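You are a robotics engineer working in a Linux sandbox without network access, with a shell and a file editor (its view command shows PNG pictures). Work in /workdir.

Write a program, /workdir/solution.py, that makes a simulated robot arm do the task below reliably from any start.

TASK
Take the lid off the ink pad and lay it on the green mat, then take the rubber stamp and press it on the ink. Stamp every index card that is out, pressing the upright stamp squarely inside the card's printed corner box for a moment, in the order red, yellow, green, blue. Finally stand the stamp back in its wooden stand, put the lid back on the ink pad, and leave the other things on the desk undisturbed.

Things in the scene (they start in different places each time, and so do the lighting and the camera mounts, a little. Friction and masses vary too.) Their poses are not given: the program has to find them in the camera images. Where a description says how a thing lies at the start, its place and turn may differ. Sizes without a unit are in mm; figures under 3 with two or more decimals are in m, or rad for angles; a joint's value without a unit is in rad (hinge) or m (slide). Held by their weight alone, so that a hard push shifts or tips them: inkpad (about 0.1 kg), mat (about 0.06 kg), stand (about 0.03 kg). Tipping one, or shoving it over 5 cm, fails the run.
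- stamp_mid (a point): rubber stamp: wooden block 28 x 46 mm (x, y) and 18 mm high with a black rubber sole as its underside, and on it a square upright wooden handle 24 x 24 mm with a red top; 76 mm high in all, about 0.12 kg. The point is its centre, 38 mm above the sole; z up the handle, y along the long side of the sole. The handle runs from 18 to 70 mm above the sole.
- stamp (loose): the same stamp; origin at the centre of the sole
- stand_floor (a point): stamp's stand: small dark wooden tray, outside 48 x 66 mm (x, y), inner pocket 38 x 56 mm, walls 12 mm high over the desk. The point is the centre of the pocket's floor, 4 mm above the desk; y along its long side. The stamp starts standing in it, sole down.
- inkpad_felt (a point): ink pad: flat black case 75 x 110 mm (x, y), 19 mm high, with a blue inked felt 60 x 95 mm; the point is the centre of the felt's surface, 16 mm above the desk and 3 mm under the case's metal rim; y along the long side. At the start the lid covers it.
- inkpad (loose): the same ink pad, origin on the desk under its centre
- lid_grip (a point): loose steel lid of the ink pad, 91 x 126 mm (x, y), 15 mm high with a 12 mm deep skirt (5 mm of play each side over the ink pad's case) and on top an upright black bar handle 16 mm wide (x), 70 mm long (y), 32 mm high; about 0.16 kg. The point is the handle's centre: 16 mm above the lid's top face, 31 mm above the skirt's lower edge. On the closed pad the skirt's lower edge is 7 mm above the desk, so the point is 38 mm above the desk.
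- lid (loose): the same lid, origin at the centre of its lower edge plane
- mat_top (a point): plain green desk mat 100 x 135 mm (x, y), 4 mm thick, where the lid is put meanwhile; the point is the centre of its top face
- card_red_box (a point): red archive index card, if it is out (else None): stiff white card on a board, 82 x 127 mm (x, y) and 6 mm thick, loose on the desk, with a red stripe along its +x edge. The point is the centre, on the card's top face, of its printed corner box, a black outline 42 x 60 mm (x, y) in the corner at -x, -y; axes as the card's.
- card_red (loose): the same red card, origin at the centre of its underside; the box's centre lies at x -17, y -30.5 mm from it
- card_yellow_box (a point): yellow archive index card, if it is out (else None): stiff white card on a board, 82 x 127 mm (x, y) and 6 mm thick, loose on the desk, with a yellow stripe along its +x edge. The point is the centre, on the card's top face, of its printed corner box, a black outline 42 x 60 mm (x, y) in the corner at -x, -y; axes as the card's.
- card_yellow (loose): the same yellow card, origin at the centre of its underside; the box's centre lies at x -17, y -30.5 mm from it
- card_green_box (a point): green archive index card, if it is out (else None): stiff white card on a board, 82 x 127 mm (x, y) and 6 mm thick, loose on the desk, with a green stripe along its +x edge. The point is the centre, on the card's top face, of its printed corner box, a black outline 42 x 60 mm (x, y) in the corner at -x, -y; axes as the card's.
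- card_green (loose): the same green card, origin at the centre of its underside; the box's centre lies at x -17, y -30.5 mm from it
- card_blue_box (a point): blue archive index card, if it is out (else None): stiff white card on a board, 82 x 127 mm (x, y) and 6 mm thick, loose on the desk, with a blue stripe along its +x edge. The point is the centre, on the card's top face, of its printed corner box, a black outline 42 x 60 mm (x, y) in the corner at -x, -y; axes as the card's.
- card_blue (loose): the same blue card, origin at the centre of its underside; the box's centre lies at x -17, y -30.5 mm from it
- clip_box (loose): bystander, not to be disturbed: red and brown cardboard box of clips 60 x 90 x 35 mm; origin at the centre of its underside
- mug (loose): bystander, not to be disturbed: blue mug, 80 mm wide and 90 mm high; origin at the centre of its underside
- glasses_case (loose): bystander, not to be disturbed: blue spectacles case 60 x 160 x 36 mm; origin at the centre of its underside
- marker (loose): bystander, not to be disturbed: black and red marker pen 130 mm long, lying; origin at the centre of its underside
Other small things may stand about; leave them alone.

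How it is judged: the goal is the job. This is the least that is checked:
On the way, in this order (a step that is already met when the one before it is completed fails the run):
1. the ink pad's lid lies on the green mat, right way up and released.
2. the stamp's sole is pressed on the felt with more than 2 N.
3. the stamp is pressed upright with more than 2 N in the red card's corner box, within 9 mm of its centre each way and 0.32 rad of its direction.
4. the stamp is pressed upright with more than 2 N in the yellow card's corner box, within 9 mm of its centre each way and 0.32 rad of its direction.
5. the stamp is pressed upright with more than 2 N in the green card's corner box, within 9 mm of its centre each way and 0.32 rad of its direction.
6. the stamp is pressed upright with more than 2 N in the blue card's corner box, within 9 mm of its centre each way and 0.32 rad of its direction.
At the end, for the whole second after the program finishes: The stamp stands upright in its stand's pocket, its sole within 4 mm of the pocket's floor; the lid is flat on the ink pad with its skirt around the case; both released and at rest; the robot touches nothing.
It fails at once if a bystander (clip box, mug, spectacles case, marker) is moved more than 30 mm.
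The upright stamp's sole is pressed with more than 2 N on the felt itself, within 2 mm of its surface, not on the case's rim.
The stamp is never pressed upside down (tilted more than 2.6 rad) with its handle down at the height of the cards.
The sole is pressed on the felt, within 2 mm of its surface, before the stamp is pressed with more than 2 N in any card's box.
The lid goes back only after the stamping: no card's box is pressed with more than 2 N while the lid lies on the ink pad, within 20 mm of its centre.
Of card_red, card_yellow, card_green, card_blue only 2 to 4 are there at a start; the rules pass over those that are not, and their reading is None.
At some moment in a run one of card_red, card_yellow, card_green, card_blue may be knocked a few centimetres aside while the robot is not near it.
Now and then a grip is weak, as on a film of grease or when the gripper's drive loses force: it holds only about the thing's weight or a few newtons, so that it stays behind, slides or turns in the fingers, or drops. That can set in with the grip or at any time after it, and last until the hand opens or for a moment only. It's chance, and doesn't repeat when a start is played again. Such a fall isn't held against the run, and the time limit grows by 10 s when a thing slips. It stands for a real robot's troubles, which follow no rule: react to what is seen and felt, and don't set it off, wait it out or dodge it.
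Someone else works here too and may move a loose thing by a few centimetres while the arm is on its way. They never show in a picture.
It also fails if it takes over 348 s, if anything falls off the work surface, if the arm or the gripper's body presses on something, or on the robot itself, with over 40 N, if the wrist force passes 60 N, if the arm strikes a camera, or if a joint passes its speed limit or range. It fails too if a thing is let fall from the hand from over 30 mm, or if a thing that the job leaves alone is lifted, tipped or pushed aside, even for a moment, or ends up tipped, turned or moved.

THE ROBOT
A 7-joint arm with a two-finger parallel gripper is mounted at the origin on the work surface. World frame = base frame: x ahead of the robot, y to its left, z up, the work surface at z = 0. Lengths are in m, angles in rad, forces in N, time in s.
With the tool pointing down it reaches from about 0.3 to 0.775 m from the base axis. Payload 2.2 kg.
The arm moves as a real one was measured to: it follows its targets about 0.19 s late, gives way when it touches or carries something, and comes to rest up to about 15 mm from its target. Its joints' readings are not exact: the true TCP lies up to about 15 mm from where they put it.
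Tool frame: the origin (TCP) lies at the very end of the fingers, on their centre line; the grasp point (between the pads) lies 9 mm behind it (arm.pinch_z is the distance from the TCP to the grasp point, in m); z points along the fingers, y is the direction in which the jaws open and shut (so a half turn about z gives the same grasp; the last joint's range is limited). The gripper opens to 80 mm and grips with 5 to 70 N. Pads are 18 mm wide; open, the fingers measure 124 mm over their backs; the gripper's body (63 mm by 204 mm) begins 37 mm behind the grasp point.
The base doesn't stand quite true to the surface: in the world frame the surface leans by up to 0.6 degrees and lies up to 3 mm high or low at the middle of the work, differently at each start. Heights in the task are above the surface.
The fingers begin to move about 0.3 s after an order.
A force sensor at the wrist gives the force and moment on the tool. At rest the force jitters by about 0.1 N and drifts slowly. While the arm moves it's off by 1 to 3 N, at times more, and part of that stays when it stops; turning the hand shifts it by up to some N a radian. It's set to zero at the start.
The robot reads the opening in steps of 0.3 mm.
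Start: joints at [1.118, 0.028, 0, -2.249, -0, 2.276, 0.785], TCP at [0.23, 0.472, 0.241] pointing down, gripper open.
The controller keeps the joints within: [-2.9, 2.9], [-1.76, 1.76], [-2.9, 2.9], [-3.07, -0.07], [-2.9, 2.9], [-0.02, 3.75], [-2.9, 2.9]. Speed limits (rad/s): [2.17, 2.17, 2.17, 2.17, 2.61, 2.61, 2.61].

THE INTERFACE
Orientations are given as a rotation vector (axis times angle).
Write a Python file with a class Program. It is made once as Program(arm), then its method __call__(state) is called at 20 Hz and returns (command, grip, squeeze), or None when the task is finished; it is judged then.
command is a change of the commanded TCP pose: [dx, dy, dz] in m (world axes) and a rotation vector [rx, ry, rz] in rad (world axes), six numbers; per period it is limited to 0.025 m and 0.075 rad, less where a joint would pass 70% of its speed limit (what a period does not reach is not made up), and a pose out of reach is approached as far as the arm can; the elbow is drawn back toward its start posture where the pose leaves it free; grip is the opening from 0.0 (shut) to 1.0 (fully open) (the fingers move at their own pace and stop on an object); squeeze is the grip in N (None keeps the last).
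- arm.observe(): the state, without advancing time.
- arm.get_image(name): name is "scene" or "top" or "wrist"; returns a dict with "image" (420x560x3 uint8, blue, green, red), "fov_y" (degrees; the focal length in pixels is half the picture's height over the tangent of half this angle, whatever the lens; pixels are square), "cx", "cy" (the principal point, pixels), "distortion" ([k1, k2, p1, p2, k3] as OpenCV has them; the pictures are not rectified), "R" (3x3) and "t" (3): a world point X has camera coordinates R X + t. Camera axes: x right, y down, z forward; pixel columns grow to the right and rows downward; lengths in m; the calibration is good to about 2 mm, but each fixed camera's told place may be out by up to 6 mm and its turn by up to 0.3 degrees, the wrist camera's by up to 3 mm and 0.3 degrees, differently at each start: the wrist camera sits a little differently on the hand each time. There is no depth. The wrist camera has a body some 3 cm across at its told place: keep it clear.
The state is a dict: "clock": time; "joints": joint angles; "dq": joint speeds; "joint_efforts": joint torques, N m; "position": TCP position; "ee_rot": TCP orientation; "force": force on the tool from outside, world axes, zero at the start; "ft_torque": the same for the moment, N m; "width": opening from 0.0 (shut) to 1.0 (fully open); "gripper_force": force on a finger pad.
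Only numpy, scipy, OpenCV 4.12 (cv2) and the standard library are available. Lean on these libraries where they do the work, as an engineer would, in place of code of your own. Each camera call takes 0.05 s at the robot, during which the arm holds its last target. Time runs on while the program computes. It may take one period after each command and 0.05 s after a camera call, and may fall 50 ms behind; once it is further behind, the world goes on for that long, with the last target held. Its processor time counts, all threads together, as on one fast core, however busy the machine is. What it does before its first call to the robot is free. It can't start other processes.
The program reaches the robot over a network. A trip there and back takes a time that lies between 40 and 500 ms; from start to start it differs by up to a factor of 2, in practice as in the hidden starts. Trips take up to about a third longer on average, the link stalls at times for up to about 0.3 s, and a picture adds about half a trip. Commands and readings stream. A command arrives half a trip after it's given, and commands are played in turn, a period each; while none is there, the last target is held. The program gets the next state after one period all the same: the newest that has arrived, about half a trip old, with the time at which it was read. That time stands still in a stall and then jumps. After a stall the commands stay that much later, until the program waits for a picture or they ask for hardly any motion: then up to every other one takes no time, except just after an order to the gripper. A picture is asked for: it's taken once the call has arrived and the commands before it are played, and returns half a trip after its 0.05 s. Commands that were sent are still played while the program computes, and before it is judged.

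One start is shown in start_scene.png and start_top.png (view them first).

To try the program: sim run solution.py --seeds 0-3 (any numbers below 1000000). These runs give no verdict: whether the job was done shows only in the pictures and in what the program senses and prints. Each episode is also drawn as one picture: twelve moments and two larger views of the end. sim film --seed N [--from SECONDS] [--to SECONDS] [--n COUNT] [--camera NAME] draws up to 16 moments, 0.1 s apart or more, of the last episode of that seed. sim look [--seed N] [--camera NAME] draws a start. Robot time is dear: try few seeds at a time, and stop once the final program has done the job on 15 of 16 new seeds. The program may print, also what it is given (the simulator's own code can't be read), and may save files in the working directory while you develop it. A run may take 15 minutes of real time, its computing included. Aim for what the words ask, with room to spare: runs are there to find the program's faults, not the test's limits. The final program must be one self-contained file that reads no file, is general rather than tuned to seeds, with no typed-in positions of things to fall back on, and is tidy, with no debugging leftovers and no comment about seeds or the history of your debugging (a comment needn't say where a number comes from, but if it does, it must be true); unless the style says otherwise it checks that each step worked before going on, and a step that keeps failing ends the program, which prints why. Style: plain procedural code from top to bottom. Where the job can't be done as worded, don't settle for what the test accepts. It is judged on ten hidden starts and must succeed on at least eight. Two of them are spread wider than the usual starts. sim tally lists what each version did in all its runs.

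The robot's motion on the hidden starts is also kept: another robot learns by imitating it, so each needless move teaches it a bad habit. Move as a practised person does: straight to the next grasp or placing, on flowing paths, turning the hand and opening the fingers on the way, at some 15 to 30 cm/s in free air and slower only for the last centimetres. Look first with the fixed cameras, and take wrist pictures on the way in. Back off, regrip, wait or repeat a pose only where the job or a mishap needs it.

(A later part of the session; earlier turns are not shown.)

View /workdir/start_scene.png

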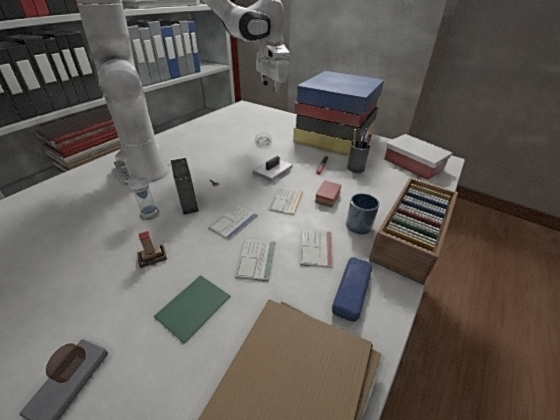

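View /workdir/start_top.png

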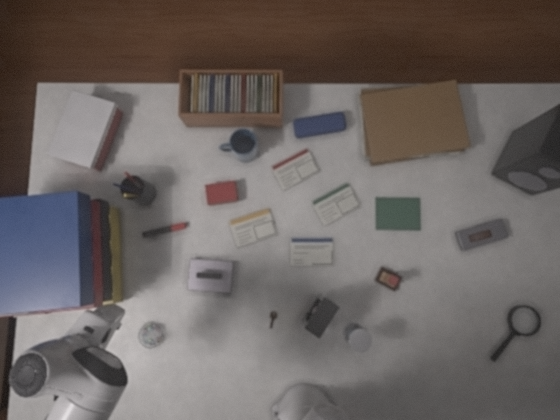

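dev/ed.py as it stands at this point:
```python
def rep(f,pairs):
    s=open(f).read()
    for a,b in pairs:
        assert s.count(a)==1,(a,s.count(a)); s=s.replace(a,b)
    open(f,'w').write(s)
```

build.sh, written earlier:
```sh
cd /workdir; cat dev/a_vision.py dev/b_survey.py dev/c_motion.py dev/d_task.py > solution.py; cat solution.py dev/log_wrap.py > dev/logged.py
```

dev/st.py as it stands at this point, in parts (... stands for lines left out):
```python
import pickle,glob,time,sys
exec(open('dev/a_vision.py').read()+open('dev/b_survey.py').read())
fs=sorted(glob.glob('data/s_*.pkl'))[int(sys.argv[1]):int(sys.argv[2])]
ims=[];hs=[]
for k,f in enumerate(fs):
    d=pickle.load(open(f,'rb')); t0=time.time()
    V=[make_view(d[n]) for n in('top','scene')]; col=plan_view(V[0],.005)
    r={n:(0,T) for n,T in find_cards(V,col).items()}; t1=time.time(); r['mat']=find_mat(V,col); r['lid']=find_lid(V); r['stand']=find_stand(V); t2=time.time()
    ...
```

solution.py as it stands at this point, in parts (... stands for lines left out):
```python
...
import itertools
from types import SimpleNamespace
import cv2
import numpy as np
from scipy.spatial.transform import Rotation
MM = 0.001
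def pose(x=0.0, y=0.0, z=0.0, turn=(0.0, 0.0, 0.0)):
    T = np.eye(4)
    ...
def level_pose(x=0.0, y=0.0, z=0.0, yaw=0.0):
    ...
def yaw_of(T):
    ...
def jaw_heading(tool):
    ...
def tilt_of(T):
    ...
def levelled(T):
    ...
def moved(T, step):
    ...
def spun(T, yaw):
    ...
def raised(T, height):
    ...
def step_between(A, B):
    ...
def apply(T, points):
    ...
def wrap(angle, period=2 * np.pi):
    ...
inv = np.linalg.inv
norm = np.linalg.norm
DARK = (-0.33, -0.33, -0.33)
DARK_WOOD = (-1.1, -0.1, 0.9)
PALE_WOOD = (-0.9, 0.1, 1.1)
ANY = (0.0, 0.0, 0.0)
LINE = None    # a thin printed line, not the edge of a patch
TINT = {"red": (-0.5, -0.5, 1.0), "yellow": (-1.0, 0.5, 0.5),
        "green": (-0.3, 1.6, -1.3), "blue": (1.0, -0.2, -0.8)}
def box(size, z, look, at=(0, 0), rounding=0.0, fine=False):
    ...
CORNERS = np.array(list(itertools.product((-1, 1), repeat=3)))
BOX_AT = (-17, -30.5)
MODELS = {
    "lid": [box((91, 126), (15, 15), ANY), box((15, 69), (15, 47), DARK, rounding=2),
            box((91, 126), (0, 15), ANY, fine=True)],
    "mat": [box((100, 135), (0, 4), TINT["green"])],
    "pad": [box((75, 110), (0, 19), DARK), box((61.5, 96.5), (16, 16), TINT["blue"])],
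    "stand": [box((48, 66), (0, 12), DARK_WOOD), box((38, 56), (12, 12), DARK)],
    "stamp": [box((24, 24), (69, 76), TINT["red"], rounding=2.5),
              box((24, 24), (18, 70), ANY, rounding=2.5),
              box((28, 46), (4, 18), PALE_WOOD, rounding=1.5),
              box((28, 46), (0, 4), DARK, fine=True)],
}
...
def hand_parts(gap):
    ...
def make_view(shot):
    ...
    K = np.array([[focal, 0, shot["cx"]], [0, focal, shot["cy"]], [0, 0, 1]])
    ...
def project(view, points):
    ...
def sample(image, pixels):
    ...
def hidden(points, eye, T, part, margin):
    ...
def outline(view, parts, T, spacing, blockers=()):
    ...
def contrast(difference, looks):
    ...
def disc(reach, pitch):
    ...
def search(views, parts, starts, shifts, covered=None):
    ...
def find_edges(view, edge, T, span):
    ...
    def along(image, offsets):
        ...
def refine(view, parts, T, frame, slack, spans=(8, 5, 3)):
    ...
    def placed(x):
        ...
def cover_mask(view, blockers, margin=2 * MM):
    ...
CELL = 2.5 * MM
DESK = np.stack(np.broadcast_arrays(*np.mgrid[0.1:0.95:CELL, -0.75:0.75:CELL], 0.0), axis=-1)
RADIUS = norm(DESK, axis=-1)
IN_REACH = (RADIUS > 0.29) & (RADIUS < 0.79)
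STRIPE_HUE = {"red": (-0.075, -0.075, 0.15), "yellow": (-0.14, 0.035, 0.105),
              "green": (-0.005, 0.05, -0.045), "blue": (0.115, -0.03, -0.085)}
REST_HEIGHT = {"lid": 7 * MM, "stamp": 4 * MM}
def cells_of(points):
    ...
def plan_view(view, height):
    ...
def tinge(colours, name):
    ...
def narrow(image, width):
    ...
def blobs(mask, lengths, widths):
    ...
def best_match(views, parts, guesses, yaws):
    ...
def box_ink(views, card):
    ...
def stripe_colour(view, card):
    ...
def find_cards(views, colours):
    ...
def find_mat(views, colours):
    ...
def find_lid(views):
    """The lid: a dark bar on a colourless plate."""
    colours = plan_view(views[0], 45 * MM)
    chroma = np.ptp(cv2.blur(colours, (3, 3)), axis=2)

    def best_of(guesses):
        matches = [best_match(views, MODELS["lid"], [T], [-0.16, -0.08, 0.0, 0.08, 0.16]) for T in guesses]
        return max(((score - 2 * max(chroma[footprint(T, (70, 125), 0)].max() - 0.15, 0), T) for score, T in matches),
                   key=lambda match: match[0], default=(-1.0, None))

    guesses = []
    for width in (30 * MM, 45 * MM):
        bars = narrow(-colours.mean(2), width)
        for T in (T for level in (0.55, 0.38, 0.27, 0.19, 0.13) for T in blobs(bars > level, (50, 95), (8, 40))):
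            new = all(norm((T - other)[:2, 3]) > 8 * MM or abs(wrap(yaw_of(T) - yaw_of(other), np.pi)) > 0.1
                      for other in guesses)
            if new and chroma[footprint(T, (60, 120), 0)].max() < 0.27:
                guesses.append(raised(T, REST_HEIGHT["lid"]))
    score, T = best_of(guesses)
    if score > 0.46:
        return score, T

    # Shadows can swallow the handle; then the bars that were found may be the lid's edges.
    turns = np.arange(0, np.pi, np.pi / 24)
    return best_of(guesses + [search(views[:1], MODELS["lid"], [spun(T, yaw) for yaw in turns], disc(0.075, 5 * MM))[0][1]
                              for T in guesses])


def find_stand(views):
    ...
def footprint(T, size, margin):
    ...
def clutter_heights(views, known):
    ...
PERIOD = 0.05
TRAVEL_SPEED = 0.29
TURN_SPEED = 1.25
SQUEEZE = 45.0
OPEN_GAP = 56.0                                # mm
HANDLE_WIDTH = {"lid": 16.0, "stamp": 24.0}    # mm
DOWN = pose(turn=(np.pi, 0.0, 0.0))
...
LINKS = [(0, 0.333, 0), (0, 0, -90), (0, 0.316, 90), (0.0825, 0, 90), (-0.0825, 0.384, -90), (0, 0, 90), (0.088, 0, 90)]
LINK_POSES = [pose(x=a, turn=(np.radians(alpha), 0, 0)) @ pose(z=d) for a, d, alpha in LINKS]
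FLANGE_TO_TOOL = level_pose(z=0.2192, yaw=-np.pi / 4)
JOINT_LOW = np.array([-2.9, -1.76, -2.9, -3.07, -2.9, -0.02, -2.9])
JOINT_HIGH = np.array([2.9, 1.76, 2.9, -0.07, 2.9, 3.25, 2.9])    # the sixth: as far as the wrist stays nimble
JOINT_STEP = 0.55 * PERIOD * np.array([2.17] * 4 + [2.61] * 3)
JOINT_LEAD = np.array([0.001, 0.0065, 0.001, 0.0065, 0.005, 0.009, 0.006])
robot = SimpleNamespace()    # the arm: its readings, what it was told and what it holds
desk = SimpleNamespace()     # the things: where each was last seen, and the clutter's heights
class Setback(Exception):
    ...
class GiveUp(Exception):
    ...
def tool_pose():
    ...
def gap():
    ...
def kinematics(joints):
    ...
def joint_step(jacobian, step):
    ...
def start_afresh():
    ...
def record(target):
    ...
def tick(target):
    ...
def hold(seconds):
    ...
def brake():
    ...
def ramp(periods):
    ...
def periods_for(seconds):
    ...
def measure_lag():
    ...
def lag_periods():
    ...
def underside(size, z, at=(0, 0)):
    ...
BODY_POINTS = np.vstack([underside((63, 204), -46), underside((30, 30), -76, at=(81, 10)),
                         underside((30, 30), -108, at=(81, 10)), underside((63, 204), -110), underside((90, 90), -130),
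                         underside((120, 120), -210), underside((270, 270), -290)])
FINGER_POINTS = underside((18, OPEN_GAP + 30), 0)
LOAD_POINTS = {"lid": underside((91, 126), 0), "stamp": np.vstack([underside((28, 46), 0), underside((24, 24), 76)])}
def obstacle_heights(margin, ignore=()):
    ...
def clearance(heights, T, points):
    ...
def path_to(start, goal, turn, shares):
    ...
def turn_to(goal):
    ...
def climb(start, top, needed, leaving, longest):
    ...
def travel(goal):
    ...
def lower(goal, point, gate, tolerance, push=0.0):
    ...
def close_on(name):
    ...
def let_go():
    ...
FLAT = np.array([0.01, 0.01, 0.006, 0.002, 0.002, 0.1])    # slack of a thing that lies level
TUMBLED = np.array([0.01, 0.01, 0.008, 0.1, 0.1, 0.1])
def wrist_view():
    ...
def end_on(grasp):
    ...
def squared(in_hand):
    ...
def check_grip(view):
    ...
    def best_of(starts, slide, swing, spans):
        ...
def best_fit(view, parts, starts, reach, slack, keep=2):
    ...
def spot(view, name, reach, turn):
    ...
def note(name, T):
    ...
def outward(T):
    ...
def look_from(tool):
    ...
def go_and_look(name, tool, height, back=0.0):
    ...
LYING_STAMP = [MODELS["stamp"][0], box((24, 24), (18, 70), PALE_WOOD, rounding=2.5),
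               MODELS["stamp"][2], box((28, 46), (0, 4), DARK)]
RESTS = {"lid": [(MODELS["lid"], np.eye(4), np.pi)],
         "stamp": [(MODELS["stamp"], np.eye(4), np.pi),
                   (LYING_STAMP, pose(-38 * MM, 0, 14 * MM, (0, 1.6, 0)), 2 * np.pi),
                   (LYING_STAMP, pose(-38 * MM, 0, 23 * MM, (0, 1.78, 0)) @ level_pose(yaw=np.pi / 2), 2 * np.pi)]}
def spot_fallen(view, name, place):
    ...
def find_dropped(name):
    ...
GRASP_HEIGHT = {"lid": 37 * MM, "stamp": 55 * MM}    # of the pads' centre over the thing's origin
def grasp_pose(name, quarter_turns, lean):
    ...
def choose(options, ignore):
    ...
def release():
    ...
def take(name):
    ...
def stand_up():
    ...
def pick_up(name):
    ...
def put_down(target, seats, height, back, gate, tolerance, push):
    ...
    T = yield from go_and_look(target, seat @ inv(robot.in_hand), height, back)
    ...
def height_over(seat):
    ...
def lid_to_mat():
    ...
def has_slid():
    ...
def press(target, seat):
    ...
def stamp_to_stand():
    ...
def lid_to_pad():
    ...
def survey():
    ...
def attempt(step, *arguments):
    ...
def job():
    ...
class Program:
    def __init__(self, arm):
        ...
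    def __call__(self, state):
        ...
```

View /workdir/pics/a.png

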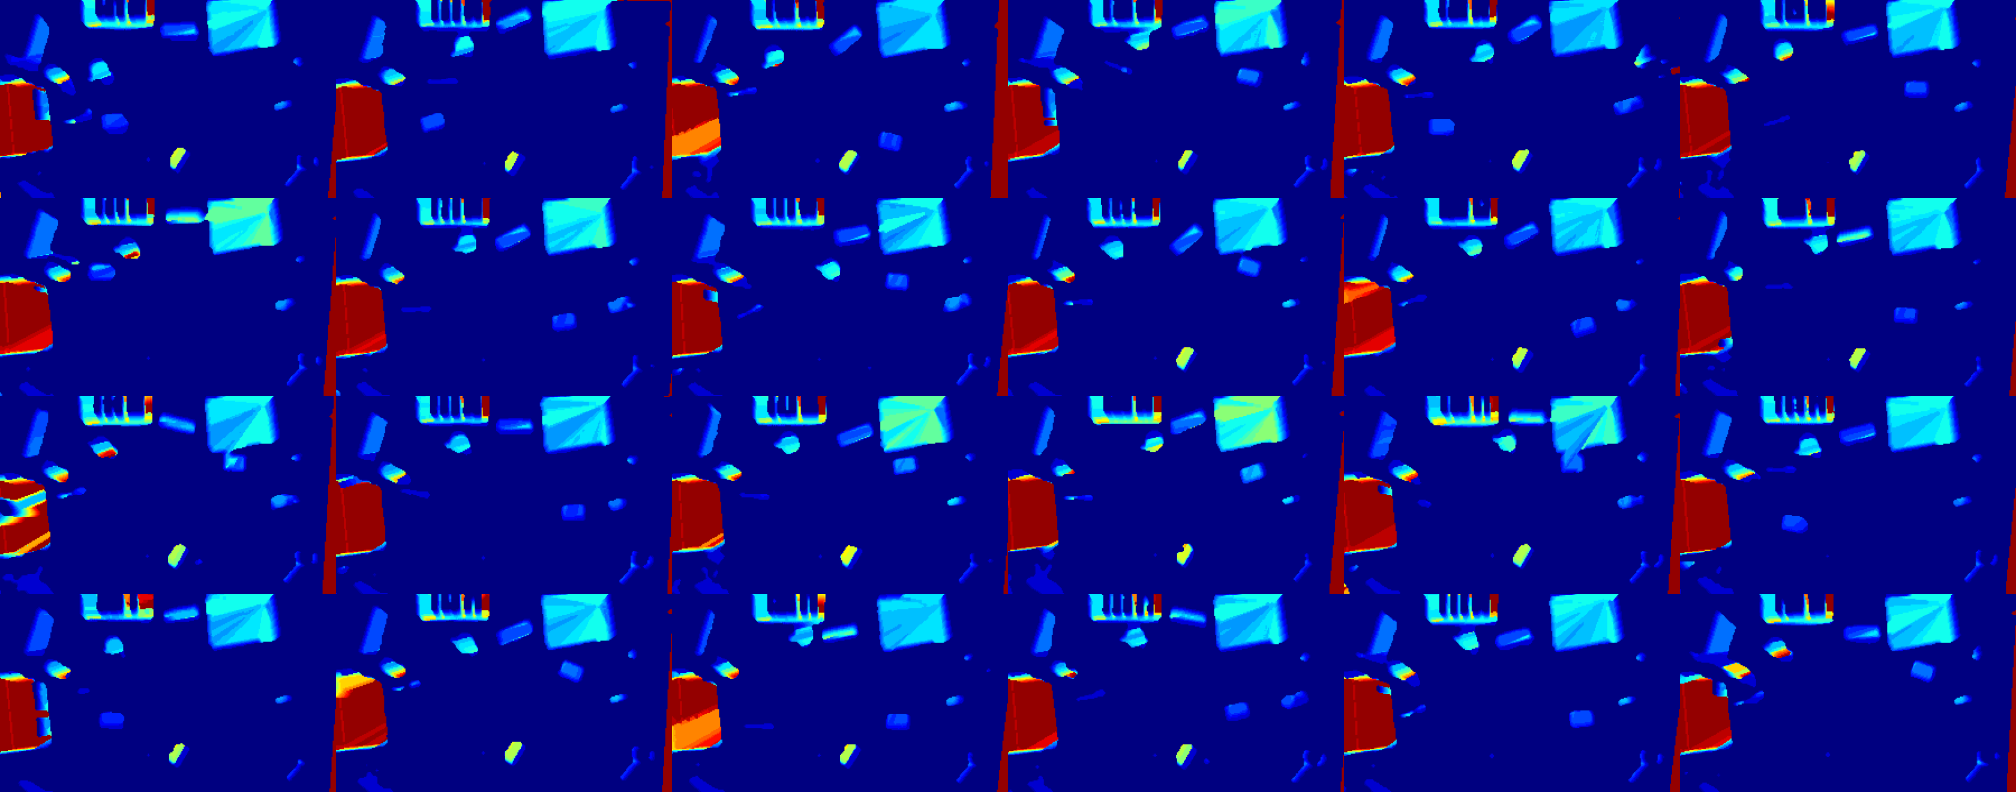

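```bash
cd /workdir && python3 - <<'E'
import ast,re
s=open('solution.py').read(); t=ast.parse(s)
names=[n.name for n in t.body if isinstance(n,(ast.FunctionDef,ast.ClassDef))]+[x.id for n in t.body if isinstance(n,ast.Assign) for x in n.targets if isinstance(x,ast.Name)]
print('unused',[n for n in names if len(re.findall(r'\b'+n+r'\b',s))<2]); print(len(s.splitlines()),[ (i+1,len(l)) for i,l in enumerate(s.splitlines()) if len(l)>120])
E
sed -n '/^def tick/,/^def hold/p;/^def lower/,$p' solution.py
```

```text
unused ['Program']
1230 [(455, 122), (797, 130)]
def tick(target):
    """Spend one period on going to the tool pose `target`, each joint's target leading a little."""
    _, jacobian = kinematics(robot.state["joints"])
    motion = joint_step(jacobian, step_between(robot.sent[-1], target))
    robot.heading = np.clip(robot.heading + motion / 0.004, -1, 1)
    robot.lead += 0.35 * (robot.heading * JOINT_LEAD - robot.lead)
    step = step_between(robot.commanded, moved(target, jacobian @ robot.lead))
    step /= max(1, norm(step[:3]) / 0.024, norm(step[3:]) / 0.074)
    robot.commanded = moved(robot.commanded, step)
    record(target)
    yield step, robot.gap_order / 80, SQUEEZE
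    if robot.held and gap() < HANDLE_WIDTH[robot.held] / 2:
        name, robot.held = robot.held, None
        desk.things[name] = level_pose(*tool_pose()[:2, 3], desk.offset[2])
        desk.astray = name
        yield from brake()
        raise Setback(f"the {name} slipped out of the fingers")


def hold(seconds):
def lower(goal, point, gate, tolerance, push=0.0):
    """Bring the tool down onto `goal`, making up for what the joints' friction holds back.

    The frame `point` (given in the tool's frame) goes below the height `gate` over its goal only
    once it is within `tolerance` of its line.  With `push`, it goes on until that force is felt.
    Returns the force felt.
    """
    goal, to_tool, lag = goal @ point, inv(point), lag_periods()
    away = step_between(goal, robot.sent[-1] @ point)
    height, away[2] = away[2], 0.0
    shares = ramp(periods_for(max(norm(away[:2]) / 0.15, norm(away[3:]) / 0.8)))
    trim, forces = np.zeros(6), []
    speed, felt, clock, lined_up, waited = 0.0, 0.0, None, False, 0
    for count in itertools.count():
        now = tool_pose() @ point
        error = step_between(goal, now)
        if error[2] > gate or len(forces) < 3:
            forces.append(robot.state["force"][2])
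        before, felt = felt, robot.state["force"][2] - np.median(forces[-15:])
        if min(before, felt) > (push if push and error[2] < gate else 6.0) or height <= (-35 * MM if push else 0.0):
            return felt

        # The sag behind the expected pose is trusted along those axes where little is moving.
        expected = robot.expected[-1 - lag] @ point
        sag = step_between(expected, now)
        sag[3:5] -= np.clip(sag[3:5], -0.02, 0.02)
        unrest = step_between(robot.expected[-5 - lag] @ point, expected) / ([3 * MM] * 3 + [0.03] * 3)
        if robot.state["clock"] != clock and height > 0 and felt < 2.0:
            trim += 0.13 / (1 + unrest ** 2) * (-sag - trim) * (1, 1, 0, 1, 1, 1)
        clock = robot.state["clock"]

        waited += height < gate + 3 * MM
        allowed = tolerance * (1 + waited / 50)
        lined_up |= count >= len(shares) + lag and norm(error[:2]) < allowed and abs(error[5]) < 15 * allowed
        if waited > 100 and not lined_up:
            raise Setback("the arm does not come into line")

        if not lined_up:
            wanted = min(0.1, 2.5 * (height - gate))
        elif height > -push * MM:
            wanted = max(2.5 * (height - gate), 0.026 if push else 0.05)
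        else:
            wanted = 0.007
        speed = min(max(wanted, 0.0), 0.1, speed + 0.02)
        height -= speed * PERIOD
        step = away * (1 - shares[min(count, len(shares) - 1)]) + trim
        yield from tick(moved(raised(goal, height), step) @ to_tool)


def close_on(name):
    robot.gap_order = 0.0
    widths = []
    while len(widths) < 50:
        yield from tick(robot.sent[-1])
        widths.append(gap())
        if len(widths) > 3 and widths[-1] < OPEN_GAP - 8 and widths[-2] - widths[-1] < 0.5 and robot.state["gripper_force"] > 1.0:
            break
        if gap() < HANDLE_WIDTH[name] / 2:
            break
    if abs(gap() - HANDLE_WIDTH[name]) > 4:
        yield from let_go()
        raise Setback(f"the fingers missed the {name}'s handle")


def let_go():
    robot.held, robot.gap_order, before = None, OPEN_GAP, gap()
    for _ in range(50):
        yield from tick(robot.sent[-1])
        if gap() > min(before + 3, OPEN_GAP - 3):
            return
    raise GiveUp("the fingers do not open")


# --------------------------------------------------------------- wrist looks

FLAT = np.array([0.01, 0.01, 0.006, 0.002, 0.002, 0.1])    # slack of a thing that lies level
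TUMBLED = np.array([0.01, 0.01, 0.008, 0.1, 0.1, 0.1])


def wrist_view():
    """A wrist picture, with the tool's pose at that moment and what hides the desk in it."""
    asked = robot.state["clock"]
    view = make_view(robot.arm.get_image("wrist"))
    robot.state = robot.arm.observe()
    for _ in range(round((robot.state["clock"] - asked) / PERIOD) + 2):
        record(robot.sent[-1])
    view.tool = view.pose @ inv(robot.camera_mount)
    view.blockers = [(view.tool, hand_parts(gap()))]
    if robot.held:
        if not end_on(robot.grasp):
            check_grip(view)
        view.blockers.append((view.tool @ robot.in_hand, MODELS[robot.held]))
    return view


def end_on(grasp):
    """Whether the hand leans so that its camera sees only the top of what it holds."""
    return grasp[2, 0] > 0.5


def squared(in_hand):
    """A load's pose in the hand as the jaws allow it: it can only slide and swing between them."""
    nominal = inv(robot.grasp)
    step = step_between(nominal, in_hand) * (1, 0, 1, 0, 1, 0)
    step[1] = np.median(robot.jaw_centres) if robot.jaw_centres else 0.0
    return moved(nominal, step)


def check_grip(view):
    """Measure how the load sits between the fingers."""
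    parts, pinch = MODELS[robot.held], view.tool @ pose(z=-robot.arm.pinch_z)
    start = view.tool @ squared(robot.in_hand)
    covered = cover_mask(view, [(view.tool, hand_parts(gap())[:1])])
    twist = 0.015 if robot.held == "lid" else 0.005
    if not robot.jaw_centres:
        start = search([view], parts, [start], np.arange(-4, 5)[:, None] * MM * view.tool[:3, 1], covered)[0][1]

    def best_of(starts, slide, swing, spans):
        slack = np.array([slide, 0.0005 if robot.jaw_centres else 0.002, slide, 0.004, swing, twist])
        return max((refine(view, parts, T, pinch, slack, spans) for T in starts), key=lambda fit: fit[1])

    nudged = [pose(*(view.tool[:3, 0] * x * MM)) @ start for x in (0, -2, 2)]
    T, quality = best_of(nudged, 0.0015, 0.008, (5, 3))
    if quality < 0.8:
        starts = [pinch @ pose(turn=(0, swing, 0)) @ inv(pinch) @ start for swing in np.arange(-0.6, 0.61, 0.06)]
        found = search([view], parts, starts, disc(24 * MM, 1.5 * MM)[:, [0, 2, 1]] @ view.tool[:3, :3].T, covered)
        slides = [view.tool @ inv(robot.grasp) @ pose(z=z * MM) for z in (-10, 0, 5, 10, 15)]
        slipped, better = best_of([T for _, T in found[:4]] + slides, 0.003, 0.04, (7, 5, 3))
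        if better > quality + 0.08:
            T, quality = slipped, better
    if quality > 0.45:
        robot.in_hand = inv(view.tool) @ T
        if robot.held == "lid":
            robot.jaw_centres.append(step_between(inv(robot.grasp), robot.in_hand)[1])


def best_fit(view, parts, starts, reach, slack, keep=2):
    """Search the desk around the start poses, then in height, then refine; returns pose and quality."""
    covered, eye = cover_mask(view, view.blockers), view.pose[:3, 3]
    found = search([view], parts, starts, disc(reach, max(3 * MM, reach / 22)), covered)
    fits = [refine(view, parts, T, pose(*T[:3, 3]), slack) for T in (starts[len(starts) // 2], found[0][1])]
    for _, T in found[:keep]:
        sight = (eye - T[:3, 3]) / (eye - T[:3, 3])[2]
        levels = [pose(*(sight * z * MM)) @ T for z in (-12, -6, 0, 6, 12)]
        for _, T in search([view], parts, levels, disc(8 * MM, 2 * MM), covered)[:2]:
            fits.append(refine(view, parts, T, pose(*T[:3, 3]), slack))
    return max(fits, key=lambda fit: fit[1] - 0.008 * abs(fit[0][2, 3] - found[0][1][2, 3]) / MM)


def spot(view, name, reach, turn):
    """Look for the thing within `reach` and `turn` of where it was last seen.

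    Returns its pose, or None if too little shows, and whether it runs out of the picture ahead.
    """
    guesses = [desk.things[name]]
    if name in TINT and turn > 1:
        guesses.append(guesses[0] @ level_pose(x=70 * MM, yaw=np.pi))
    starts = [spun(T, yaw) for T in guesses for yaw in np.arange(-turn, turn + 0.01, 0.09)]
    T, quality = best_fit(view, MODELS[name], starts, reach, FLAT)
    sides, ends = np.sum(np.abs(outline(view, MODELS[name], T, 4 * MM, view.blockers).normals) > 0.6, axis=0)
    if quality < 0.52:
        return None, False
    return (T if min(sides, ends) >= 4 else None), ends < 4


def note(name, T):
    """Remember a thing's pose, and learn by how much the fixed cameras and the arm disagree."""
    desk.things[name] = T
    if name in desk.unvisited:
        desk.offsets.append(np.clip(T[:3, 3] - desk.unvisited.pop(name)[:3, 3], -15 * MM, 15 * MM))
        desk.offset = np.median(desk.offsets, axis=0)
        desk.things.update({other: pose(*desk.offset) @ P for other, P in desk.unvisited.items()})


def outward(T):
    """The rotation from the arm's radial and tangential directions at T to the world's axes."""
    return level_pose(yaw=np.arctan2(T[1, 3], T[0, 3]))[:3, :3]


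def look_from(tool):
    """Travel to the pose `tool` and take a wrist picture."""
    yield from travel(tool)
    yield from hold(0.2)
    view = wrist_view()
    missed = step_between(tool_pose(), robot.sent[-1])
    if norm(missed[:3]) > 22 * MM or norm(missed[3:]) > 0.1:    # the controller has cut the move short
        start_afresh()
    return view


def go_and_look(name, tool, height, back=0.0):
    """Travel to `height` over the pose `tool` in the thing's frame and find the thing from there.

    The hand does not point quite as the joints' readings say, so a thing seems to drift sideways as
    the hand comes down; the drift seen at earlier presses is allowed for.
    """
    back -= 0.09 * max(-tool[2, 0], 0)    # a hand that leans its camera down sees less far ahead
    for higher, reach, turn in ((0, 0.085, 0.45), (0.05, 0.11, 0.63), (0.12, 0.16, 1.62)):
        for _ in range(2):
            expected = desk.things[name]
            view = yield from look_from(raised(expected @ tool @ pose(x=-back), height + higher))
            T, ahead = spot(view, name, reach, turn)
            if T is None:
                break
            robot.drop = view.tool[2, 3] - (T @ tool)[2, 3]
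            note(name, pose(*(outward(T) @ np.mean(robot.drifts, axis=0) * robot.drop)) @ T)
            if norm(((T - expected) @ tool)[:2, 3]) < 55 * MM:
                return desk.things[name]
        back += -0.03 if ahead else 0.025
    raise Setback(f"the wrist camera does not show the {name}")


# The ways a fallen thing comes to rest: model, pose about its middle, turn after which it looks the same.
LYING_STAMP = [MODELS["stamp"][0], box((24, 24), (18, 70), PALE_WOOD, rounding=2.5),
               MODELS["stamp"][2], box((28, 46), (0, 4), DARK)]
RESTS = {"lid": [(MODELS["lid"], np.eye(4), np.pi)],
         "stamp": [(MODELS["stamp"], np.eye(4), np.pi),
                   (LYING_STAMP, pose(-38 * MM, 0, 14 * MM, (0, 1.6, 0)), 2 * np.pi),
                   (LYING_STAMP, pose(-38 * MM, 0, 23 * MM, (0, 1.78, 0)) @ level_pose(yaw=np.pi / 2), 2 * np.pi)]}


def spot_fallen(view, name, place):
    """The pose of a thing that rests in any way near `place`, or None."""
    b, _, r = cv2.split(view.log - np.median(view.log[::8, ::8], axis=(0, 1)).astype(np.float32))
    wood = ((r - b > 0.2) & (r - b < 0.9)).astype(np.float32)
    searches = [(place, 0.13)]
    if name == "stamp":
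        patches = sample(np.pad(wood[1:-1, 1:-1], 1), project(view, DESK + (0, 0, 25 * MM)))
        patches = cv2.morphologyEx(patches, cv2.MORPH_OPEN, np.ones((5, 5), np.uint8)) > 0.5
        places = sorted((T[:2, 3] for T in blobs(patches, (30, 125), (15, 70))), key=lambda p: norm(p - place))
        searches = [(p, 0.04) for p in places[:3]] + searches
    for (x, y), reach in searches:
        fits = []
        for parts, rest, circle in RESTS[name]:
            starts = [level_pose(x, y, desk.offset[2] + 4 * MM, yaw) @ rest for yaw in np.arange(0, circle, 0.14)]
            T, quality = best_fit(view, parts, starts, reach, TUMBLED, keep=4)
            handle = project(view, apply(T, parts[1].centre + CORNERS * parts[1].half * 0.6))
            in_picture = np.all((handle > 5) & (handle < view.size - 6))
            fits.append((quality * (in_picture and (name == "lid" or sample(wood, handle[None]).mean() > 0.6)), T))
        quality, T = max(fits, key=lambda fit: fit[0])
        if quality > 0.55:
            return T
    return None


def find_dropped(name):
    """Look from above for a thing that has fallen, until it shows whole, whichever way it lies."""
    robot.gap_order, height = 80.0, 0.15
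    for _ in range(4):
        place = desk.things[name][:2, 3]
        hover = level_pose(*place, desk.offset[2] + height, jaw_heading(robot.sent[-1]) + np.pi / 2) @ DOWN
        view = yield from look_from(hover)
        T = spot_fallen(view, name, place)
        if T is not None:
            desk.things[name], height = T, 0.15
            middle = project(view, apply(T, MODELS[name][1].centre))
            if np.all((middle > 70) & (middle < view.size - 70)):
                return
        elif height > 0.15:
            break
        else:
            height = 0.27
    raise Setback(f"the fallen {name} is not to be seen")


# --------------------------------------------------------------------- steps

GRASP_HEIGHT = {"lid": 37 * MM, "stamp": 55 * MM}    # of the pads' centre over the thing's origin


def grasp_pose(name, quarter_turns, lean):
    """The tool's pose in the thing's frame."""
    height = GRASP_HEIGHT[name] - 4 * MM * (abs(lean) > 0.6)
    return (level_pose(z=height, yaw=quarter_turns * np.pi / 2) @ DOWN
            @ pose(turn=(0, lean, 0)) @ pose(z=robot.arm.pinch_z))


def choose(options, ignore):
    """The index of the best (tool pose, cost) option, counting the turn, the joints' ranges and the room."""
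    room = [obstacle_heights(margin, ignore) for margin in (0, 6 * MM, 12 * MM)]
    costs = np.array([cost + 120 * sum(np.clip(4 * MM - clearance(heights, tool, BODY_POINTS), 0, 15 * MM)
                                       for heights in room) for tool, cost in options])
    best, lowest = 0, np.inf
    for index in np.argsort(costs):
        if costs[index] < lowest:
            turn, strain = turn_to(options[index][0])
            if costs[index] + abs(turn) + 30 * strain < lowest:
                best, lowest = index, costs[index] + abs(turn) + 30 * strain
    return best


def release():
    desk.things[robot.held] = levelled(tool_pose() @ robot.in_hand)
    yield from let_go()


def take(name):
    """Go to the thing and grip it, as upright as the way it lies and the room around it allow."""
    fallen, desk.astray = desk.astray == name, name    # until it is in the fingers
    if fallen:
        yield from find_dropped(name)
    robot.gap_order, T = OPEN_GAP, desk.things[name]
    lying = tilt_of(T) > 0.6
    grasps = [grasp_pose(name, turns, lean) for turns in ((1, 3) if name == "lid" else range(4))
              for lean in ((-0.9, -0.75, 0.75, 0.9) if lying else (0.0, -0.3, 0.3))]
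    grasps = [g for g in grasps if (T @ g)[2, 2] < -0.55] or grasps
    costs = [7 * max(tilt_of(g), tilt_of(T @ g)) + 15 * abs((T @ g)[2, 1]) + 5 * end_on(g) for g in grasps]
    grasp = grasps[choose([(T @ g, cost) for g, cost in zip(grasps, costs)], [name])]
    if fallen:
        view = yield from look_from(raised(T @ grasp, 60 * MM))
        closer, quality = best_fit(view, LYING_STAMP if lying else MODELS[name], [T], 15 * MM, TUMBLED)
        if quality < 0.5:
            raise Setback(f"the fallen {name} does not lie as it seemed to")
        if not end_on(grasp):
            T = closer
    else:
        T = yield from go_and_look(name, grasp, 62 * MM)
        if name == "stamp" and "stand" in desk.unvisited:
            note("stand", raised(T, -REST_HEIGHT["stamp"]))

    felt = yield from lower(T @ grasp, np.eye(4), 26 * MM, 4 * MM)
    if felt > 6.0 and (tool_pose() - T @ grasp)[2, 3] > 10 * MM:
        raise Setback(f"the fingers struck something on the way to the {name}")
    yield from close_on(name)
    robot.grasp = grasp
    robot.held, robot.in_hand, desk.astray = name, squared(inv(tool_pose()) @ T), None


def stand_up():
    """Stand a stamp that was gripped lying down on a free patch of desk nearby."""
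    taken = obstacle_heights(45 * MM) > desk.offset[2] + 3 * MM
    away = norm(DESK[..., :2] - tool_pose()[:2, 3], axis=-1) + 3 * np.maximum(np.abs(RADIUS - 0.54) - 0.08, 0) + taken
    spots = []
    for _ in range(4):
        spots.append(DESK.reshape(-1, 3)[away.argmin()])
        away += norm(DESK - spots[-1], axis=-1) < 0.08
    seats = [level_pose(x, y, desk.offset[2], yaw) for x, y, _ in spots for yaw in np.arange(12) * np.pi / 6]
    seat = seats[choose([(T @ inv(robot.in_hand), 4 * norm((T - tool_pose())[:2, 3])) for T in seats], [])]
    yield from look_from(raised(seat @ inv(robot.in_hand), 35 * MM))
    felt = yield from lower(seat @ inv(robot.in_hand), robot.in_hand, 15 * MM, 6 * MM, 3.0)
    if felt < 3.0:
        raise Setback("the stamp did not reach the desk")
    yield from release()


def pick_up(name):
    if robot.held != name:
        yield from take(name)
    if tilt_of(robot.grasp) > 0.6:
        yield from stand_up()
        yield from take(name)


def put_down(target, seats, height, back, gate, tolerance, push):
    """Bring the load down until `push` N is felt: on the first of `seats` (in the target's frame) if there is room."""
    ways = [(seat @ level_pose(yaw=yaw), norm(step_between(seats[0], seat) * (100, 100, 0, 0, 0, 8)))
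            for seat in seats for yaw in (0, np.pi)]
    seat, _ = ways[choose([(desk.things[target] @ way @ inv(robot.in_hand), cost) for way, cost in ways], [target])]
    back += 10 * MM * (robot.setbacks % 3)    # another try gets another view
    T = yield from go_and_look(target, seat @ inv(robot.in_hand), height, back)
    if abs(wrap(yaw_of(inv(T @ seat) @ tool_pose() @ robot.in_hand))) > np.pi / 2:
        seat = seat @ level_pose(yaw=np.pi)
    felt = yield from lower(T @ seat @ inv(robot.in_hand), robot.in_hand, gate, tolerance, push)
    if felt < push:
        raise Setback(f"the {robot.held} met nothing on the {target}")
    return T @ seat


def height_over(seat):
    return (tool_pose() @ robot.in_hand)[2, 3] - seat[2, 3]


def lid_to_mat():
    yield from pick_up("lid")
    desk.things.setdefault("pad", raised(levelled(desk.things["lid"]), -REST_HEIGHT["lid"]))
    seats = [level_pose(x * MM, y * MM, 4 * MM, yaw) for yaw in (0, -0.2, 0.2)
             for x, y in ((0, 0), (-10, 0), (10, 0), (0, -10), (0, 10))]
    seat = yield from put_down("mat", seats, 55 * MM, 30 * MM, 10 * MM, 3 * MM, 3.0)
    if height_over(seat) > 10 * MM:
        raise Setback("the lid rests on something above the mat")
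    yield from release()


def has_slid():
    """Whether the stamp has moved so far in the fingers that it should be gripped afresh."""
    handle = pose(z=GRASP_HEIGHT["stamp"])
    slid = step_between(inv(robot.grasp) @ handle, robot.in_hand @ handle)
    return norm(slid[:3]) > 10 * MM or norm(slid[3:]) > 0.15


def press(target, seat):
    """Press the stamp on `seat`; a picture taken meanwhile shows whether it stands right."""
    yield from pick_up("stamp")
    yield from put_down(target, [seat], 55 * MM, 10 * MM, 10 * MM, 3 * MM, 4.5)
    view, aimed = wrist_view(), desk.things[target]
    T, quality = best_fit(view, MODELS[target], [aimed], 6 * MM, FLAT)
    if quality < 0.4:
        raise Setback(f"the {target} has moved from under the stamp")
    off = inv(T @ seat) @ view.tool @ robot.in_hand
    if has_slid() and tilt_of(off) < 0.15:
        print(f"{robot.state['clock']:.1f} s: the stamp has slid in the fingers")
        yield from release()
    if np.abs(off[:2, 3]).max() > 6.5 * MM or abs(wrap(yaw_of(off), np.pi)) > 0.15 or tilt_of(off) > 0.12:
        raise Setback(f"the stamp did not stand squarely on the {target}")
    drift = outward(T).T @ ((T - aimed) @ seat)[:3, 3] * (1, 1, 0) / robot.drop + np.mean(robot.drifts, axis=0)
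    robot.drifts.append(np.clip(drift, -0.06, 0.06))


def stamp_to_stand():
    yield from pick_up("stamp")
    seat = yield from put_down("stand", [pose(z=REST_HEIGHT["stamp"])], 48 * MM, 38 * MM, 14 * MM, 1.5 * MM, 3.0)
    wrist_view()
    if height_over(seat) > 4 * MM:
        raise Setback("the stamp rests on the stand's wall")
    yield from release()


def lid_to_pad():
    yield from pick_up("lid")
    seat = yield from put_down("pad", [pose(z=REST_HEIGHT["lid"])], 48 * MM, 35 * MM, 18 * MM, 1.5 * MM, 3.0)
    if height_over(seat) > 6 * MM:
        raise Setback("the lid rests on the ink pad's rim")
    yield from release()
    yield from travel(raised(robot.sent[-1], 80 * MM))
    lid, quality = best_fit(wrist_view(), MODELS["lid"], [seat], 20 * MM, TUMBLED)
    off = inv(seat) @ lid
    if quality < 0.45 or np.abs(off[:2, 3]).max() > 9 * MM or off[2, 3] > 6 * MM or tilt_of(off) > 0.085:
        desk.astray = "lid"
        raise Setback("the lid does not sit on the ink pad")


def survey():
    """Find the things and the clutter with the fixed cameras; returns the cards' colours in order."""
    yield from hold(PERIOD)
    views = [make_view(robot.arm.get_image(name)) for name in ("top", "scene")]
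    colours = plan_view(views[0], 5 * MM)
    cards = find_cards(views, colours)
    if len(cards) < 2:
        raise Setback("the fixed cameras show fewer than two cards")
    desk.things = dict(cards)
    for name, least, (score, T) in (("mat", 0.15, find_mat(views, colours)), ("lid", 0.35, find_lid(views)),
                                    ("stand", 0.4, find_stand(views))):
        if score < least:
            raise Setback(f"the fixed cameras do not show the {name}")
        desk.things[name] = T
    desk.things["stamp"] = raised(desk.things["stand"], REST_HEIGHT["stamp"])
    desk.clutter = clutter_heights(views, [(T, MODELS[name]) for name, T in desk.things.items()])
    desk.unvisited, desk.offsets, desk.offset, desk.astray = dict(desk.things), [], np.zeros(3), None
    return [colour for colour in TINT if colour in cards]


def attempt(step, *arguments):
    for count in range(6):
        robot.setbacks = count
        try:
            return (yield from step(*arguments))
        except Setback as setback:
            print(f"{robot.state['clock']:.1f} s: {setback}")
    raise GiveUp("the same step has failed six times")


def job():
    start_afresh()
    robot.lags, robot.drifts, robot.jaw_centres = [6], [np.zeros(3)], []
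    robot.held, robot.gap_order = None, 80.0
    robot.camera_mount = inv(tool_pose()) @ make_view(robot.arm.get_image("wrist")).pose
    cards = yield from attempt(survey)

    yield from attempt(lid_to_mat)
    yield from attempt(press, "pad", pose(z=16 * MM))
    for colour in cards:
        yield from attempt(press, colour, pose(*np.array([*BOX_AT, 6]) * MM))
    yield from attempt(stamp_to_stand)
    yield from attempt(lid_to_pad)
    print(f"{robot.state['clock']:.1f} s: done, stamped {', '.join(cards)}")


class Program:
    def __init__(self, arm):
        robot.arm = arm
        self.steps = job()

    def __call__(self, state):
        robot.state = state
        try:
            return next(self.steps, None)
        except GiveUp as reason:
            print(f"{state['clock']:.1f} s: giving up: {reason}")
            return None
```

```bash
cd /workdir && python3 - <<'E'
import sys,pickle,glob; sys.path.insert(0,'.')
from solution import *
Q=[];W=[];M=[]
for fn in sorted(glob.glob('data/run_*.pkl')):
    LOG,mount,cl=pickle.load(open(fn,'rb'))
    for p in LOG.pics[3:]:
      for f in p['fits']:
        if len(f)==7 and .05<f[5]<.12 and f[6][3]<.01:
            v=make_view(p['shot']); v.blockers=f[3]
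            l=[l for l in LOG.ticks if l['clock']<=p['t']][-2]; s=step_between(v.pose@inv(mount),l['sent']); M.append((norm(s[:3])*1000,norm(s[3:])))
            if f[0] in TINT:
                Q.append((f[2],refine(v,MODELS[f[0]][1:],f[1],f[1],FLAT/100,(3,))[1]))
                T,q=best_fit(v,MODELS[f[0]],[f[1]@level_pose(x=.07,yaw=np.pi)],.085,FLAT); W.append((q,refine(v,MODELS[f[0]][1:],T,T,FLAT/100,(3,))[1]))
np.set_printoptions(precision=2,suppress=True)
print(len(Q),np.sort(Q,0)[:5].T); print(np.sort(W,0)[-12:].T, np.median(W,0)); print(np.sort(M,0)[-8:].T)
E
```

```text
84 [[0.71 0.8  0.83 0.85 0.89]
 [0.72 1.   1.   1.   1.  ]]
[[0.55 0.56 0.56 0.56 0.57 0.57 0.59 0.61 0.64 0.66 0.67 0.68]
 [0.06 0.07 0.07 0.08 0.08 0.09 0.1  0.1  0.1  0.1  0.11 0.15]] [0.5  0.03]
[[15.01 15.1  15.56 16.01 17.22 18.11 18.41 18.6 ]
 [ 0.03  0.03  0.04  0.04  0.04  0.04  0.05  0.05]]
```

```bash
cd /workdir && python3 - <<'E'
import sys; sys.path.insert(0,'dev')
from ed import rep
rep('dev/d_task.py',[
("    if quality < 0.52:\n        return None, False","    if quality < 0.52 or name in TINT and refine(view, MODELS[name][1:], T, T, FLAT / 100, (3,))[1] < 0.75:\n        return None, False"),
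("Returns its pose, or None if too little shows, and whether it runs out of the picture ahead.","Returns its pose, or None if too little shows (of a card, its printed box must), and whether it\n    runs out of the picture ahead."),
("""    missed = step_between(tool_pose(), robot.sent[-1])
    if norm(missed[:3]) > 22 * MM or norm(missed[3:]) > 0.1: ""","""    missed = step_between(view.tool, robot.sent[-1])
    if norm(missed[:3]) > 35 * MM or norm(missed[3:]) > 0.12: """),
("def job():\n",'def job():\n    """The whole task; like every step above, it yields one command each period."""\n'),
])
rep('dev/c_motion.py',[("        if len(widths) > 3 and widths[-1] < OPEN_GAP - 8 and widths[-2] - widths[-1] < 0.5 and robot.state[\"gripper_force\"] > 1.0:\n            break\n        if gap() < HANDLE_WIDTH[name] / 2:\n",
"        stopped = len(widths) > 3 and widths[-1] < OPEN_GAP - 8 and widths[-2] - widths[-1] < 0.5\n        if stopped and robot.state[\"gripper_force\"] > 1.0 or gap() < HANDLE_WIDTH[name] / 2:\n")])
rep('dev/b_survey.py',[("""    return best_of(guesses + [search(views[:1], MODELS["lid"], [spun(T, yaw) for yaw in turns], disc(0.075, 5 * MM))[0][1]
                              for T in guesses])""","""    nearby = [search(views[:1], MODELS["lid"], [spun(T, yaw) for yaw in turns], disc(75 * MM, 5 * MM))[0][1]
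              for T in guesses]
    return best_of(guesses + nearby)""")])
E
sh dev/build.sh; awk 'length>120' solution.py; sim run solution.py --seeds 1000-1003
```

```text
seed 1000: ran (68.14 s, 2.43 s of it while the program computed)
  peaks (forces smoothed over 0.04 s; joint_speed as a share of its limit): {'wrist_N': 7.97, 'joint_speed': 0.5}; upsets: ['mat was moved 30 mm at 10.4 s', 'card_yellow knocked at 55.7 s']
  printed:
    60.7 s: the lid rests on the ink pad's rim
    66.8 s: done, stamped yellow, green, blue
seed 1001: ran (62.71 s, 2.51 s of it while the program computed)
  peaks (forces smoothed over 0.04 s; joint_speed as a share of its limit): {'wrist_N': 9.71, 'joint_speed': 0.49}; upsets: ['mat was moved 31 mm at 5.0 s', 'card_yellow knocked at 56.8 s']
  printed:
    61.3 s: done, stamped red, yellow, blue
seed 1002: ran (62.93 s, 2.3 s of it while the program computed)
  peaks (forces smoothed over 0.04 s; joint_speed as a share of its limit): {'wrist_N': 11.39, 'joint_speed': 0.5}; upsets: ['card_red knocked at 48.4 s']
  printed:
    61.6 s: done, stamped red, yellow, green
seed 1003: ran (73.67 s, 3.02 s of it while the program computed)
  peaks (forces smoothed over 0.04 s; joint_speed as a share of its limit): {'wrist_N': 6.38, 'joint_speed': 0.52}; upsets: ['mat was moved 34 mm at 8.2 s', 'card_green knocked at 10.2 s']
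  printed:
    72.3 s: done, stamped red, green, blue
seed 1000 drawn, picture: /workdir/pics/film_164_1000.png
seed 1001 drawn, picture: /workdir/pics/film_164_1001.png
seed 1002 drawn, picture: /workdir/pics/film_164_1002.png
seed 1003 drawn, picture: /workdir/pics/film_164_1003.png
4 run
```

```bash
cd /workdir && sim film --seed 1000 --from 52 --to 67 --n 16 --camera wrist; sim film --seed 1003 --from 4 --to 30 --n 16
```

View /workdir/pics/film_164_1000.png

View /workdir/pics/part_4_1000.png

View /workdir/pics/part_5_1003.png

```text
picture: /workdir/pics/part_4_1000.png
picture: /workdir/pics/part_5_1003.png
```

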